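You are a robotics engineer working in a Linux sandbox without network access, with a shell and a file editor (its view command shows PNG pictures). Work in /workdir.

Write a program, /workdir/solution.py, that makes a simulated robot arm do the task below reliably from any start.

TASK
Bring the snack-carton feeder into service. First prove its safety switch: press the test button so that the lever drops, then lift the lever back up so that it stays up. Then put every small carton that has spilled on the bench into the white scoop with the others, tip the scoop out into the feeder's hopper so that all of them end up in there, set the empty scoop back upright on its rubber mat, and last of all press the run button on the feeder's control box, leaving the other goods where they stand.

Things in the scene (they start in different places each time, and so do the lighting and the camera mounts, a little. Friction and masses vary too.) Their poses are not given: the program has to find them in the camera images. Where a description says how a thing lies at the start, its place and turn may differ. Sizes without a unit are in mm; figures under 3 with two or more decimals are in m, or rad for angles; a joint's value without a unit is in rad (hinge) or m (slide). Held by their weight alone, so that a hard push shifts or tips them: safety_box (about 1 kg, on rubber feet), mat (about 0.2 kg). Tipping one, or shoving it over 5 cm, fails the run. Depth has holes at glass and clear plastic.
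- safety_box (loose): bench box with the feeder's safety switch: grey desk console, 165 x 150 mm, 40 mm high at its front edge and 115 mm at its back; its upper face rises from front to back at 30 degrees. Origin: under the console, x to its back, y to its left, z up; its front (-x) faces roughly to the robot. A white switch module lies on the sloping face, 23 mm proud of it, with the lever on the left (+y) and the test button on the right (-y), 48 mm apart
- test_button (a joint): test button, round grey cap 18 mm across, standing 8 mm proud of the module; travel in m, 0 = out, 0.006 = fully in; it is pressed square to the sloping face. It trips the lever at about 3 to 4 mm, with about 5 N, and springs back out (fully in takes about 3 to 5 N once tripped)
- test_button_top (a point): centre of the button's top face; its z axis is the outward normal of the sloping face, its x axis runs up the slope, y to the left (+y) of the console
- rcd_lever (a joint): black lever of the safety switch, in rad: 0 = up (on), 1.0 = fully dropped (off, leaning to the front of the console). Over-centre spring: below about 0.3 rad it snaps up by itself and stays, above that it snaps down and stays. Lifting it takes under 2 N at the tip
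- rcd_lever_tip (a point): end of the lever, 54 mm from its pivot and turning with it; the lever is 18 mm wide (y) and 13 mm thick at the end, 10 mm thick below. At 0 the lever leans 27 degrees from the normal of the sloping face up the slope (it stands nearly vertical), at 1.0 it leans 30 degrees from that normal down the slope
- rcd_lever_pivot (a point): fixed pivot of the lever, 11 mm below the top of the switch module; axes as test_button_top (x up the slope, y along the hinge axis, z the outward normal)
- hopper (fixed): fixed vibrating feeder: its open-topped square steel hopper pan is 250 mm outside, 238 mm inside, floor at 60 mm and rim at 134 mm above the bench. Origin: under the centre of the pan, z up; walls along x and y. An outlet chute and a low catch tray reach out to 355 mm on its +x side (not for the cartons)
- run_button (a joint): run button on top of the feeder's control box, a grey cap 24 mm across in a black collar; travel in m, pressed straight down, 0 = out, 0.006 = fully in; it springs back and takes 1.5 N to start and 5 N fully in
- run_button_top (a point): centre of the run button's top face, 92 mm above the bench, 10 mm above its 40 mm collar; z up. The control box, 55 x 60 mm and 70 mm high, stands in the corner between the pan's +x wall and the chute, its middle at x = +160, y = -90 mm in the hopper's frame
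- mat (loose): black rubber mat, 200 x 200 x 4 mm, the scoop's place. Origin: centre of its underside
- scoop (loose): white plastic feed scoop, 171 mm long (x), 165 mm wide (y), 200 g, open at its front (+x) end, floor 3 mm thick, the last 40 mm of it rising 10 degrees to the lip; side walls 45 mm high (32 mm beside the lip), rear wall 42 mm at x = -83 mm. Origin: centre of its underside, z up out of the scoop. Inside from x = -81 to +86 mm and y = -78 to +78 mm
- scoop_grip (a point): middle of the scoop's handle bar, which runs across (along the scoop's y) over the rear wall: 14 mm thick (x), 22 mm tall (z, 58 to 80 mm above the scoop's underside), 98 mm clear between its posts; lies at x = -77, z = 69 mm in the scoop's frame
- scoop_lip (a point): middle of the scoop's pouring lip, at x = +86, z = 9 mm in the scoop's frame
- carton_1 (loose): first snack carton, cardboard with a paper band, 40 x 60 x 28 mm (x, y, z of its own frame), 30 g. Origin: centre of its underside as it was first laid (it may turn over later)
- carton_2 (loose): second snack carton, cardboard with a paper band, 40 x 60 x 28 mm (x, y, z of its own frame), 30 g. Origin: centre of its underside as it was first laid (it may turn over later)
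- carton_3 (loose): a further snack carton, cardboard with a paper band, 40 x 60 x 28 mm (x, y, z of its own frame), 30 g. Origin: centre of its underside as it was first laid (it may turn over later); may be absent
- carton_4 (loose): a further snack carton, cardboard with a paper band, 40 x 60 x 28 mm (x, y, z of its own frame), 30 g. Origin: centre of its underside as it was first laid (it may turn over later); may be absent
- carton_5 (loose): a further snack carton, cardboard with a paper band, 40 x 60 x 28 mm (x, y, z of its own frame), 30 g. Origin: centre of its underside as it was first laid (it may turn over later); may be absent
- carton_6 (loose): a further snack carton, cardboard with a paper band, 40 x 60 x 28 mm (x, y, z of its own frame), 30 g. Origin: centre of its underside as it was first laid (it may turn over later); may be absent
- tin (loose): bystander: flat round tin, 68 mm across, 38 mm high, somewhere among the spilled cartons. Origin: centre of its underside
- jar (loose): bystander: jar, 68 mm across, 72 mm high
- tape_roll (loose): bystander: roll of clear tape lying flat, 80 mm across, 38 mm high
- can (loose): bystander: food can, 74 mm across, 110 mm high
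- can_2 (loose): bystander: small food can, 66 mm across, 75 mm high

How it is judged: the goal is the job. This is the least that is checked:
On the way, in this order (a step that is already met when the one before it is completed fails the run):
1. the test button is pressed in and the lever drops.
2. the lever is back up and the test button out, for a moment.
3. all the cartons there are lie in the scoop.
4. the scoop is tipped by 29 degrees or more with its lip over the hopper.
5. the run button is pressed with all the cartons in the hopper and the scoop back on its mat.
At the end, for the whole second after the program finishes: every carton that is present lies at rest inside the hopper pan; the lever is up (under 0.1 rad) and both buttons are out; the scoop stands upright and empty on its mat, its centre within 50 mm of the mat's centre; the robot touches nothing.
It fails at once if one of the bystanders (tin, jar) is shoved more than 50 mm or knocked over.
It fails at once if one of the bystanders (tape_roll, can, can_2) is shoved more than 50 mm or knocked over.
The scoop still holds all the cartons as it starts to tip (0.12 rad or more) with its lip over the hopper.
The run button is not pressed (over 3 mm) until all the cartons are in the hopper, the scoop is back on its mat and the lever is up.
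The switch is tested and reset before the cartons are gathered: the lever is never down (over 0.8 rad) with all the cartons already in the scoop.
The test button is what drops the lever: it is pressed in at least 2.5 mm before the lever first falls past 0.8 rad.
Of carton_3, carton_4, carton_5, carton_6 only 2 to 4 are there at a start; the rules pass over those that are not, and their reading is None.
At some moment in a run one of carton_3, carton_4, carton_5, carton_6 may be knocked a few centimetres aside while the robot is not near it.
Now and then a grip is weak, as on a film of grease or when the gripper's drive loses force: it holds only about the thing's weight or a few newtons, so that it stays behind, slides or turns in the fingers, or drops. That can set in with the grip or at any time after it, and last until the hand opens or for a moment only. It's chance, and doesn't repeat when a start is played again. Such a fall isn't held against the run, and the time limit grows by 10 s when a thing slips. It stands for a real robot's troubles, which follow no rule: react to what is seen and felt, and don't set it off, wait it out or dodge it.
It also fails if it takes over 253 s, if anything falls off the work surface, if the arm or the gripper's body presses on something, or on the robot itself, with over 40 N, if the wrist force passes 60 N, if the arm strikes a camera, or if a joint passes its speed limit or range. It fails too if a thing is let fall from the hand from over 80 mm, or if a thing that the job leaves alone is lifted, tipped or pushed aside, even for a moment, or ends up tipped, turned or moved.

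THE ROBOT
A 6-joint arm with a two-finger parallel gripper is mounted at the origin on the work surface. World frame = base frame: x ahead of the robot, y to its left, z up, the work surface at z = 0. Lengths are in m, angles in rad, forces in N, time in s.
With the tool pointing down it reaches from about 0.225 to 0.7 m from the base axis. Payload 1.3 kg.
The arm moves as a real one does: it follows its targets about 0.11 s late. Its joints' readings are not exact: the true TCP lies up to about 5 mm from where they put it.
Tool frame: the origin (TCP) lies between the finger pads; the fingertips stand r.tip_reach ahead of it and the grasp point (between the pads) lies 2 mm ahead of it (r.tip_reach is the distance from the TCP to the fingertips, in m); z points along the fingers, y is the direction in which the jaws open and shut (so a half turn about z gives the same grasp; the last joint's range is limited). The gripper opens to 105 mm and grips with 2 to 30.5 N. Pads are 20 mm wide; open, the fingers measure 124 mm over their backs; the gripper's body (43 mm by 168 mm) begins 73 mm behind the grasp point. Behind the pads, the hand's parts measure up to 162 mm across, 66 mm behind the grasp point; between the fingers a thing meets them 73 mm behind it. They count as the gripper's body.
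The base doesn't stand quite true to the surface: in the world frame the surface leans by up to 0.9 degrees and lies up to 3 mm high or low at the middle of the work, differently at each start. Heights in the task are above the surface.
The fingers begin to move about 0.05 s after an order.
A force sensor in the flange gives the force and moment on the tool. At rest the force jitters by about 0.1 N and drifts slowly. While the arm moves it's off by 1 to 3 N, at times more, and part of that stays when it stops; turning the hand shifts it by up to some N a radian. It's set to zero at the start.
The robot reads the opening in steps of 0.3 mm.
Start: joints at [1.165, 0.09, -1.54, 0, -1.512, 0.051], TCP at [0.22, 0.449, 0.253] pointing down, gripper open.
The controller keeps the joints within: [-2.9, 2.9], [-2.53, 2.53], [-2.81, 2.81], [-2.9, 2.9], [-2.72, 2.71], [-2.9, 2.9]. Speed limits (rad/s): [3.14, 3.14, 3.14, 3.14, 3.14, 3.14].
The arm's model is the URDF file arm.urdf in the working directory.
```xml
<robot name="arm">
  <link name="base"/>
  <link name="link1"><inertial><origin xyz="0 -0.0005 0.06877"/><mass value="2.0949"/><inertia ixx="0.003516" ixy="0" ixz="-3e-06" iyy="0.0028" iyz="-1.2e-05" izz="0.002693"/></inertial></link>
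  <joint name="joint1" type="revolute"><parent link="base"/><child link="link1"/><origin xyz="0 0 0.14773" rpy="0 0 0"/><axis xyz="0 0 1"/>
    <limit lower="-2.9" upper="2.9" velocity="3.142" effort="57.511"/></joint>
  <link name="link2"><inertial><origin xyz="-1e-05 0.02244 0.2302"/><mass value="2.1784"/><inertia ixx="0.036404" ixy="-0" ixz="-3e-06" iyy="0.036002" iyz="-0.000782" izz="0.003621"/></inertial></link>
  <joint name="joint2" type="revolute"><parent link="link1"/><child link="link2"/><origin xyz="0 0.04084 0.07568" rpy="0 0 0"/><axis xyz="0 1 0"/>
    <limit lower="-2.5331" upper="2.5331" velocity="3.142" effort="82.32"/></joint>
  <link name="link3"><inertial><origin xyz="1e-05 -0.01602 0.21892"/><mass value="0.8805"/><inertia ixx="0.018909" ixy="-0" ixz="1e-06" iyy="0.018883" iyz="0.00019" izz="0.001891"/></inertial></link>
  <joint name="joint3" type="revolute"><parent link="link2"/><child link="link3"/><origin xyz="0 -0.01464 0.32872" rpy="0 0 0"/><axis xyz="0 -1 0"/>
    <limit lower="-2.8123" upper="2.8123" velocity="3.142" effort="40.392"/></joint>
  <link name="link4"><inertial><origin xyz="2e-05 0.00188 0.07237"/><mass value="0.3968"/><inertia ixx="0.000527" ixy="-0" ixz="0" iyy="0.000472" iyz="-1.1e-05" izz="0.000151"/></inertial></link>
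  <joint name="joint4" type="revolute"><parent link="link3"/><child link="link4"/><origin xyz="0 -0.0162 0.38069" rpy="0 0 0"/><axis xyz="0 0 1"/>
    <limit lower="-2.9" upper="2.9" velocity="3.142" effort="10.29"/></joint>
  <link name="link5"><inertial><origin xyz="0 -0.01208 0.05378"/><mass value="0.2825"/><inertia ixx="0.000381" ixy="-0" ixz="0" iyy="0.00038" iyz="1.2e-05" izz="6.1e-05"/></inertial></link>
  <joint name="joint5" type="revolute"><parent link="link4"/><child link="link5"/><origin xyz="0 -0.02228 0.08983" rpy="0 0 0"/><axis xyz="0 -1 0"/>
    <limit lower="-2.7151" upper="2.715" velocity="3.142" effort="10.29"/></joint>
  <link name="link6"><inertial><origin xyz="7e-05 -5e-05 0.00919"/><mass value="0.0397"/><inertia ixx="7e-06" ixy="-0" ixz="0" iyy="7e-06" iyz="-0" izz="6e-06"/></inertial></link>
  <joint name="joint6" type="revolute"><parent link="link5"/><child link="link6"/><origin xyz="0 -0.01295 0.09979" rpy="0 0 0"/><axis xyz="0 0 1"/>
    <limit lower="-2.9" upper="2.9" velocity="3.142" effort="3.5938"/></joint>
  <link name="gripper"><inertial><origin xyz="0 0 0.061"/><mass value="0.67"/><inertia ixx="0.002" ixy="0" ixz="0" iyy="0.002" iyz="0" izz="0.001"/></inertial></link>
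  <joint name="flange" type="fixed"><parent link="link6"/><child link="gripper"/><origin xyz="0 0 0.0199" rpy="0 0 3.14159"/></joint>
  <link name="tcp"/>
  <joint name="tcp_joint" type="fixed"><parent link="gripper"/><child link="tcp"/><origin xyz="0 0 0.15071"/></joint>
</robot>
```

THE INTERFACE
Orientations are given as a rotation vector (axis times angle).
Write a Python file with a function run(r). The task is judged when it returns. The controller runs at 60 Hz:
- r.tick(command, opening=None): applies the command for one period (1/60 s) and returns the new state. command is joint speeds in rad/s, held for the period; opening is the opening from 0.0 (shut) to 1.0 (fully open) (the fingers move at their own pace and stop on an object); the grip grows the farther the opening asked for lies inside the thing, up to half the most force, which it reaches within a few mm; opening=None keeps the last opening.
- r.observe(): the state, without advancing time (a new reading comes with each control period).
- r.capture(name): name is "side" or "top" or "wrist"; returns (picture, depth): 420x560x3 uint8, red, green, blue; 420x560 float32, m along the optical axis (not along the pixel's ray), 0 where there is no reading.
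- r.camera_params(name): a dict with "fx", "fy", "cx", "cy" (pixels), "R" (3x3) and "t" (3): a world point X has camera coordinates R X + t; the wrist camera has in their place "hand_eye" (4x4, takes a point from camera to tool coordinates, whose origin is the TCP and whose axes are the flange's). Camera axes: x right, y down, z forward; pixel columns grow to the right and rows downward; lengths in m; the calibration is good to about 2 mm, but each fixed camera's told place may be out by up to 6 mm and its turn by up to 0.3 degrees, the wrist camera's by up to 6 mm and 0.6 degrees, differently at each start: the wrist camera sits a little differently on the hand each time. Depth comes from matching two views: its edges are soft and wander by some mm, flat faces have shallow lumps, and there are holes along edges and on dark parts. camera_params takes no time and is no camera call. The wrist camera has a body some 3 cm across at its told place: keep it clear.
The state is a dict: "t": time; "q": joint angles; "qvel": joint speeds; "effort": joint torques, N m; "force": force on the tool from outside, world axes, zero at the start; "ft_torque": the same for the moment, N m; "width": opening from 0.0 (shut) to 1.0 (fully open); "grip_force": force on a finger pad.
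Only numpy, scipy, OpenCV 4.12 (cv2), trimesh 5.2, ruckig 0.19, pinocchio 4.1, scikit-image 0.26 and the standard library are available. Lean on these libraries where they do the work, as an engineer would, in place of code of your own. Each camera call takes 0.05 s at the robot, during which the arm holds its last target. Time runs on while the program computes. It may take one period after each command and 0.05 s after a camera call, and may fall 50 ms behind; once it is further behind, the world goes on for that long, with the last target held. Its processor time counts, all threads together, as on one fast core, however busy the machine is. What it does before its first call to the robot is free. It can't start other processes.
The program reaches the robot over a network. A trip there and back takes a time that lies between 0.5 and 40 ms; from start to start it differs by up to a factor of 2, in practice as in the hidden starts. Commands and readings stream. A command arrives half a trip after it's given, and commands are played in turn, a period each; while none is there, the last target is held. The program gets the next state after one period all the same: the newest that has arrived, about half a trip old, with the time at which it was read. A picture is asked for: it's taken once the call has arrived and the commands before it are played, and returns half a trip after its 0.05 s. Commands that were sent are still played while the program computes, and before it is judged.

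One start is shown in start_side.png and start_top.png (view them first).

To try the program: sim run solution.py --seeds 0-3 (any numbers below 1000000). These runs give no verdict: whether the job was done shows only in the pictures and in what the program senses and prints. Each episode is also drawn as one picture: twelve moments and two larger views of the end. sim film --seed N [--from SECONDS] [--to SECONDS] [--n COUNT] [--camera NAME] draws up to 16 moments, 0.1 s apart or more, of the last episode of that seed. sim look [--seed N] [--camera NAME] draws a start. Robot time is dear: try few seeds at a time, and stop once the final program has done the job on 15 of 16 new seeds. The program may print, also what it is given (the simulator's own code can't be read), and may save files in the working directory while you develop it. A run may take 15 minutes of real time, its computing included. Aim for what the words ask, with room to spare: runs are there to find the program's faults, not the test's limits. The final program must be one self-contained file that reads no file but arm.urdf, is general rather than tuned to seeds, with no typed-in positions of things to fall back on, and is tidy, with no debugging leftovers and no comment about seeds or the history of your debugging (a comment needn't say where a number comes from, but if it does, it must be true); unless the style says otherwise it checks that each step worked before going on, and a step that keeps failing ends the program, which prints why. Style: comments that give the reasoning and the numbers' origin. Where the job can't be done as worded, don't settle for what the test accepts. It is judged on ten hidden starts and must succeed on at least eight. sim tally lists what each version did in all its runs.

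```bash
cd /workdir; ls -la; cat arm.urdf | head -80; sim --help; nproc; which python python3
```

View /workdir/start_side.png

View /workdir/start_top.png

```text
total 656
drwxr-xr-x  3 agent agent   4096 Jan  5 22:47 .
drwxr-xr-x 23 root  root    4096 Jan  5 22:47 ..
-rw-r--r--  1 agent agent   3019 Jan  1  1970 arm.urdf
drwxr-xr-x  2 agent agent   4096 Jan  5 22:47 pics
-rw-r--r--  1 agent agent 337995 Jan  1  1970 start_side.png
-rw-r--r--  1 agent agent 312668 Jan  1  1970 start_top.png
<robot name="arm">
  <link name="base"/>
  <link name="link1"><inertial><origin xyz="0 -0.0005 0.06877"/><mass value="2.0949"/><inertia ixx="0.003516" ixy="0" ixz="-3e-06" iyy="0.0028" iyz="-1.2e-05" izz="0.002693"/></inertial></link>
  <joint name="joint1" type="revolute"><parent link="base"/><child link="link1"/><origin xyz="0 0 0.14773" rpy="0 0 0"/><axis xyz="0 0 1"/>
    <limit lower="-2.9" upper="2.9" velocity="3.142" effort="57.511"/></joint>
  <link name="link2"><inertial><origin xyz="-1e-05 0.02244 0.2302"/><mass value="2.1784"/><inertia ixx="0.036404" ixy="-0" ixz="-3e-06" iyy="0.036002" iyz="-0.000782" izz="0.003621"/></inertial></link>
  <joint name="joint2" type="revolute"><parent link="link1"/><child link="link2"/><origin xyz="0 0.04084 0.07568" rpy="0 0 0"/><axis xyz="0 1 0"/>
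    <limit lower="-2.5331" upper="2.5331" velocity="3.142" effort="82.32"/></joint>
  <link name="link3"><inertial><origin xyz="1e-05 -0.01602 0.21892"/><mass value="0.8805"/><inertia ixx="0.018909" ixy="-0" ixz="1e-06" iyy="0.018883" iyz="0.00019" izz="0.001891"/></inertial></link>
  <joint name="joint3" type="revolute"><parent link="link2"/><child link="link3"/><origin xyz="0 -0.01464 0.32872" rpy="0 0 0"/><axis xyz="0 -1 0"/>
    <limit lower="-2.8123" upper="2.8123" velocity="3.142" effort="40.392"/></joint>
  <link name="link4"><inertial><origin xyz="2e-05 0.00188 0.07237"/><mass value="0.3968"/><inertia ixx="0.000527" ixy="-0" ixz="0" iyy="0.000472" iyz="-1.1e-05" izz="0.000151"/></inertial></link>
  <joint name="joint4" type="revolute"><parent link="link3"/><child link="link4"/><origin xyz="0 -0.0162 0.38069" rpy="0 0 0"/><axis xyz="0 0 1"/>
    <limit lower="-2.9" upper="2.9" velocity="3.142" effort="10.29"/></joint>
  <link name="link5"><inertial><origin xyz="0 -0.01208 0.05378"/><mass value="0.2825"/><inertia ixx="0.000381" ixy="-0" ixz="0" iyy="0.00038" iyz="1.2e-05" izz="6.1e-05"/></inertial></link>
  <joint name="joint5" type="revolute"><parent link="link4"/><child link="link5"/><origin xyz="0 -0.02228 0.08983" rpy="0 0 0"/><axis xyz="0 -1 0"/>
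    <limit lower="-2.7151" upper="2.715" velocity="3.142" effort="10.29"/></joint>
  <link name="link6"><inertial><origin xyz="7e-05 -5e-05 0.00919"/><mass value="0.0397"/><inertia ixx="7e-06" ixy="-0" ixz="0" iyy="7e-06" iyz="-0" izz="6e-06"/></inertial></link>
  <joint name="joint6" type="revolute"><parent link="link5"/><child link="link6"/><origin xyz="0 -0.01295 0.09979" rpy="0 0 0"/><axis xyz="0 0 1"/>
    <limit lower="-2.9" upper="2.9" velocity="3.142" effort="3.5938"/></joint>
  <link name="gripper"><inertial><origin xyz="0 0 0.061"/><mass value="0.67"/><inertia ixx="0.002" ixy="0" ixz="0" iyy="0.002" iyz="0" izz="0.001"/></inertial></link>
  <joint name="flange" type="fixed"><parent link="link6"/><child link="gripper"/><origin xyz="0 0 0.0199" rpy="0 0 3.14159"/></joint>
  <link name="tcp"/>
  <joint name="tcp_joint" type="fixed"><parent link="gripper"/><child link="tcp"/><origin xyz="0 0 0.15071"/></joint>
</robot>usage: sim [-h] {run,look,film,tally} ...

positional arguments:
  {run,look,film,tally}

options:
  -h, --help            show this help message and exit
4
/bin/python
/bin/python3
```

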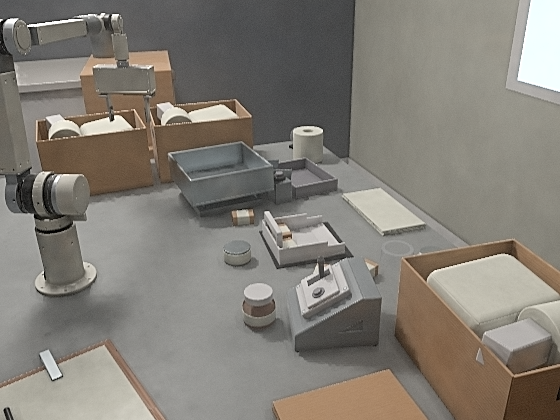

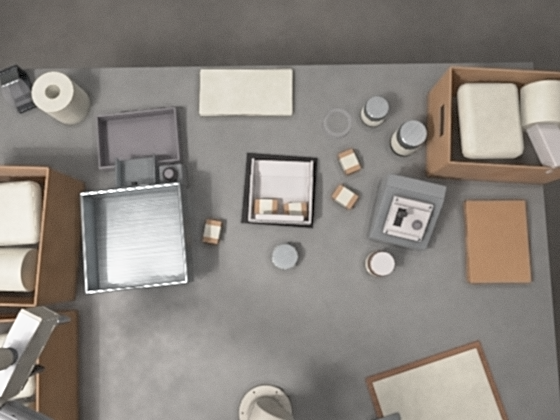

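```bash
cd /workdir; sim run --help; sim look --help; sim film --help; sim tally; ls pics; python -c "import matplotlib; print('mpl')"; python -V
```

```text
usage: sim run [-h] [--seeds SEEDS] [--film] program

positional arguments:
  program

options:
  -h, --help     show this help message and exit
  --seeds SEEDS
  --film
usage: sim look [-h] [--seed SEED] [--camera CAMERA]

options:
  -h, --help       show this help message and exit
  --seed SEED
  --camera CAMERA
usage: sim film [-h] [--seed SEED] [--from START] [--to STOP] [--n N]
                [--camera CAMERA]

options:
  -h, --help       show this help message and exit
  --seed SEED
  --from START
  --to STOP
  --n N
  --camera CAMERA
no runs yet
Python 3.13.15
Traceback (most recent call last):
  File "<string>", line 1, in <module>
    import matplotlib; print('mpl')
    ^^^^^^^^^^^^^^^^^
ModuleNotFoundError: No module named 'matplotlib'
```

```bash
cd /workdir; for s in 1 2 3 4 5 6; do sim look --seed $s --camera top; done; sim look --seed 1 --camera wrist; ls pics
```

```text
picture: /workdir/pics/look_1.png
picture: /workdir/pics/look_2.png
picture: /workdir/pics/look_3.png
picture: /workdir/pics/look_4.png
picture: /workdir/pics/look_5.png
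picture: /workdir/pics/look_6.png
picture: /workdir/pics/look_7.png
look_1.png
look_2.png
look_3.png
look_4.png
look_5.png
look_6.png
look_7.png
```

```bash
cd /workdir; python -c "
import cv2,numpy as np
I=[cv2.imread(f'pics/look_{i}.png') for i in range(1,7)]
print(I[0].shape)
cv2.imwrite('m.png',np.vstack([np.hstack(I[:3]),np.hstack(I[3:])]))"
```

View /workdir/m.png

View /workdir/pics/look_7.png

```text
(420, 560, 3)
```

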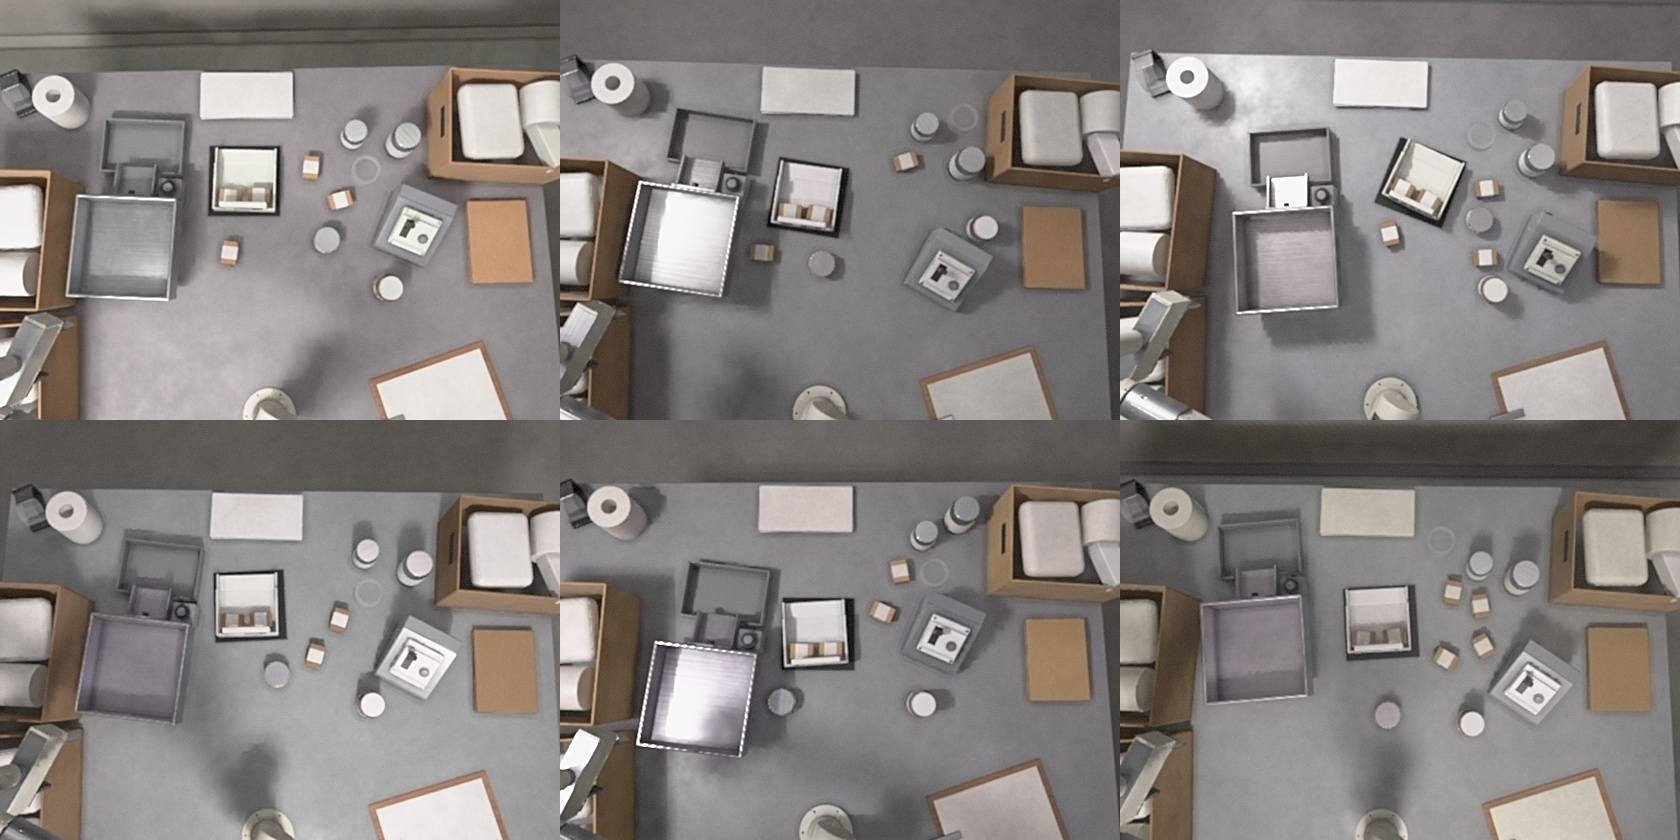

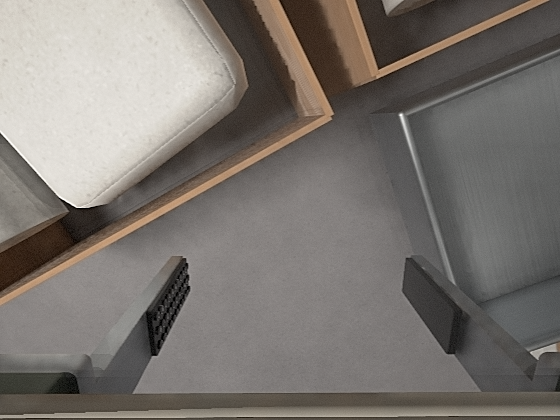

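```bash
cd /workdir; mkdir -p data; cat > probe0.py <<'E'
import numpy as np, pickle, glob, os
def run(r):
    d={'s':r.observe(),'tip':r.tip_reach}
    for c in ['top','side','wrist']:
        d[c]=r.capture(c); d[c+'_p']=r.camera_params(c)
    d['top2']=r.capture('top')
    k=int(abs(d['top_p']['t'][0])*1e6)
    print(k,os.getcwd(),d['s'],d['tip'],d['top_p'],d['side_p'],d['wrist_p'],[a for a in dir(r) if a[0]!='_'])
    pickle.dump(d,open(f'data/s0_{k}.pkl','wb'))
E
time sim run probe0.py --seeds 0-3; ls data
```

```text
seed 0: ran (1.5 s)
  peaks (forces smoothed over 0.04 s; joint_speed as a share of its limit): {'wrist_N': 0.01, 'joint_speed': 0.0}
  printed:
    46331 /workdir {'t': 0.0, 'q': array([ 1.16549585e+00,  9.09415217e-02, -1.53980549e+00,  1.19985305e-04,
           -1.51149861e+00,  5.04837749e-02]), 'qvel': array([ 0.00063977, -0.00095207, -0.00141424, -0.00114716, -0.0035913 ,
           -0.0006403 ]), 'effort': array([-2.27353401e-02, -1.18208553e+01,  1.01683040e+01, -3.40350690e-01,
           -6.50297400e-03,  1.94913366e-03]), 'force': array([0., 0., 0.]), 'ft_torque': array([-2.95309417e-05, -4.15509784e-04,  2.51346190e-04]), 'grip_force': 0.0, 'width': 0.9988577955454025} 0.014 {'fx': 461.02087378588885, 'fy': 461.02087378588885, 'cx': 282.0112333500157, 'cy': 209.08508601220993, 'R': array([[-0.00733204, -0.99995273, -0.00638523],
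           [-0.99184708,  0.0080847 , -0.12717711],
           [ 0.12722272,  0.00540071, -0.99185947]]), 't': array([-0.04633155,  0.53602207,  1.18569017])} {'fx': 534.1097955937641, 'fy': 534.1097955937641, 'cx': 283.48556683428563, 'cy': 202.8771160469162, 'R': array([[ 0.9428405 , -0.33320554,  0.00508464],
           [-0.13499192, -0.39583513, -0.9083456 ],
           [ 0.30467846,  0.85573864, -0.41818945]]), 't': array([-0.51496495,  0.1525356 ,  1.249487  ])} {'fx': 321.7677502205979, 'fy': 321.7677502205979, 'cx': 278.0098655148548, 'cy': 207.40507831531676, 'hand_eye': array([[ 1.49448847e-04, -9.61203242e-01, -2.75841088e-01,
             7.35383035e-02],
           [ 9.99999947e-01,  2.23303297e-04, -2.36335399e-04,
            -1.28588893e-02],
           [ 2.88762576e-04, -2.75841038e-01,  9.61203224e-01,
            -1.29968386e-01],
           [ 0.00000000e+00,  0.00000000e+00,  0.00000000e+00,
             1.00000000e+00]])} ['IKError', 'camera_params', 'capture', 'observe', 'tick', 'tip_reach']
seed 1: ran (1.5 s)
  peaks (forces smoothed over 0.04 s; joint_speed as a share of its limit): {'wrist_N': 0.02, 'joint_speed': 0.0}
  printed:
    24460 /workdir {'t': 0.0, 'q': array([ 1.16551024e+00,  9.09413725e-02, -1.54188429e+00,  1.16011384e-04,
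           -1.51150093e+00,  5.05036913e-02]), 'qvel': array([-0.0003808 ,  0.00033164, -0.00139697, -0.00029505,  0.00241439,
            0.00194935]), 'effort': array([-1.07993405e-01, -1.16630209e+01,  8.26438870e+00, -3.49906233e-01,
            1.38366628e-02,  4.55770315e-03]), 'force': array([0., 0., 0.]), 'ft_torque': array([0.00481599, 0.00321048, 0.00181472]), 'grip_force': 0.0, 'width': 0.9988577955454025} 0.014 {'fx': 461.02087378588885, 'fy': 461.02087378588885, 'cx': 282.0112333500157, 'cy': 209.08508601220993, 'R': array([[-2.00482154e-02, -9.99796167e-01, -2.38626093e-03],
           [-9.92053863e-01,  2.01893588e-02, -1.24183421e-01],
           [ 1.24206285e-01, -1.22356594e-04, -9.92256410e-01]]), 't': array([-0.02446093,  0.53301237,  1.20728995])} {'fx': 534.1097955937641, 'fy': 534.1097955937641, 'cx': 283.48556683428563, 'cy': 202.8771160469162, 'R': array([[ 0.936989  , -0.34745939, -0.03638119],
           [-0.18405669, -0.40244787, -0.89674904],
           [ 0.29694234,  0.84694019, -0.44104145]]), 't': array([-0.5028874 ,  0.17689583,  1.24734709])} {'fx': 321.7677502205979, 'fy': 321.7677502205979, 'cx': 278.0098655148548, 'cy': 207.40507831531676, 'hand_eye': array([[ 1.49448847e-04, -9.61203242e-01, -2.75841088e-01,
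             7.35387785e-02],
           [ 9.99999947e-01,  2.23303297e-04, -2.36335399e-04,
            -1.28631788e-02],
           [ 2.88762576e-04, -2.75841038e-01,  9.61203224e-01,
            -1.29969556e-01],
           [ 0.00000000e+00,  0.00000000e+00,  0.00000000e+00,
             1.00000000e+00]])} ['IKError', 'camera_params', 'capture', 'observe', 'tick', 'tip_reach']
seed 2: ran (1.5 s)
  peaks (forces smoothed over 0.04 s; joint_speed as a share of its limit): {'wrist_N': 0.01, 'joint_speed': 0.0}
  printed:
    58483 /workdir {'t': 0.0, 'q': array([ 1.16551180e+00,  9.09550732e-02, -1.53981087e+00,  1.18481962e-04,
           -1.51150357e+00,  5.05094276e-02]), 'qvel': array([-0.00066563, -0.00085522,  0.00191843,  0.00058578,  0.00188781,
           -0.0015723 ]), 'effort': array([-1.45450858e-03, -9.31745697e+00,  1.01622862e+01, -3.37842058e-01,
           -8.57087046e-03, -3.47748858e-03]), 'force': array([0., 0., 0.]), 'ft_torque': array([-7.39309822e-05,  6.99658807e-04,  5.27608125e-04]), 'grip_force': 0.0, 'width': 0.9988577955454025} 0.014 {'fx': 461.02087378588885, 'fy': 461.02087378588885, 'cx': 282.0112333500157, 'cy': 209.08508601220993, 'R': array([[ 0.01445298, -0.99976085,  0.01641222],
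           [-0.99079128, -0.0165294 , -0.13438534],
           [ 0.13462448, -0.01431881, -0.99079323]]), 't': array([-0.05848309,  0.53701774,  1.2047974 ])} {'fx': 534.1097955937641, 'fy': 534.1097955937641, 'cx': 283.48556683428563, 'cy': 202.8771160469162, 'R': array([[ 0.93784625, -0.34688812,  0.01063251],
           [-0.14429927, -0.41762408, -0.89708854],
           [ 0.31562975,  0.83979686, -0.44172288]]), 't': array([-0.52295265,  0.15307305,  1.24602361])} {'fx': 321.7677502205979, 'fy': 321.7677502205979, 'cx': 278.0098655148548, 'cy': 207.40507831531676, 'hand_eye': array([[ 1.49448847e-04, -9.61203242e-01, -2.75841088e-01,
             7.35360029e-02],
           [ 9.99999947e-01,  2.23303297e-04, -2.36335399e-04,
            -1.28756613e-02],
           [ 2.88762576e-04, -2.75841038e-01,  9.61203224e-01,
            -1.29967430e-01],
           [ 0.00000000e+00,  0.00000000e+00,  0.00000000e+00,
             1.00000000e+00]])} ['IKError', 'camera_params', 'capture', 'observe', 'tick', 'tip_reach']
seed 3: ran (1.5 s)
  peaks (forces smoothed over 0.04 s; joint_speed as a share of its limit): {'wrist_N': 0.02, 'joint_speed': 0.0}
  printed:
    35234 /workdir {'t': 0.0, 'q': array([ 1.16549495e+00,  9.09463761e-02, -1.54188087e+00,  1.11207768e-04,
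           -1.51148469e+00,  5.04996280e-02]), 'qvel': array([-0.00099956,  0.00107843,  0.00109343,  0.0011193 , -0.00067457,
           -0.00092868]), 'effort': array([ 1.21076360e-01, -1.18579553e+01,  8.23335407e+00, -3.14099362e-01,
           -7.96599162e-03, -7.05365447e-04]), 'force': array([0., 0., 0.]), 'ft_torque': array([-0.00379137,  0.00059383,  0.00289025]), 'grip_force': 0.0, 'width': 0.9988577955454025} 0.014 {'fx': 461.02087378588885, 'fy': 461.02087378588885, 'cx': 282.0112333500157, 'cy': 209.08508601220993, 'R': array([[ 0.0234579 , -0.99965619, -0.0117148 ],
           [-0.99290078, -0.02192937, -0.11690654],
           [ 0.11660944,  0.01437402, -0.99307383]]), 't': array([-0.03523402,  0.51250651,  1.21303931])} {'fx': 534.1097955937641, 'fy': 534.1097955937641, 'cx': 283.48556683428563, 'cy': 202.8771160469162, 'R': array([[ 0.93845051, -0.34461699,  0.02344742],
           [-0.12440229, -0.40053424, -0.90779755],
           [ 0.32223395,  0.84900616, -0.4187527 ]]), 't': array([-0.50214064,  0.14672197,  1.22448847])} {'fx': 321.7677502205979, 'fy': 321.7677502205979, 'cx': 278.0098655148548, 'cy': 207.40507831531676, 'hand_eye': array([[ 1.49448847e-04, -9.61203242e-01, -2.75841088e-01,
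             7.35386990e-02],
           [ 9.99999947e-01,  2.23303297e-04, -2.36335399e-04,
            -1.28641914e-02],
           [ 2.88762576e-04, -2.75841038e-01,  9.61203224e-01,
            -1.29969574e-01],
           [ 0.00000000e+00,  0.00000000e+00,  0.00000000e+00,
             1.00000000e+00]])} ['IKError', 'camera_params', 'capture', 'observe', 'tick', 'tip_reach']
4 run
s0_24460.pkl
s0_35234.pkl
s0_46331.pkl
s0_58483.pkl

real	0m4.305s
user	0m0.022s
sys	0m0.007s
```

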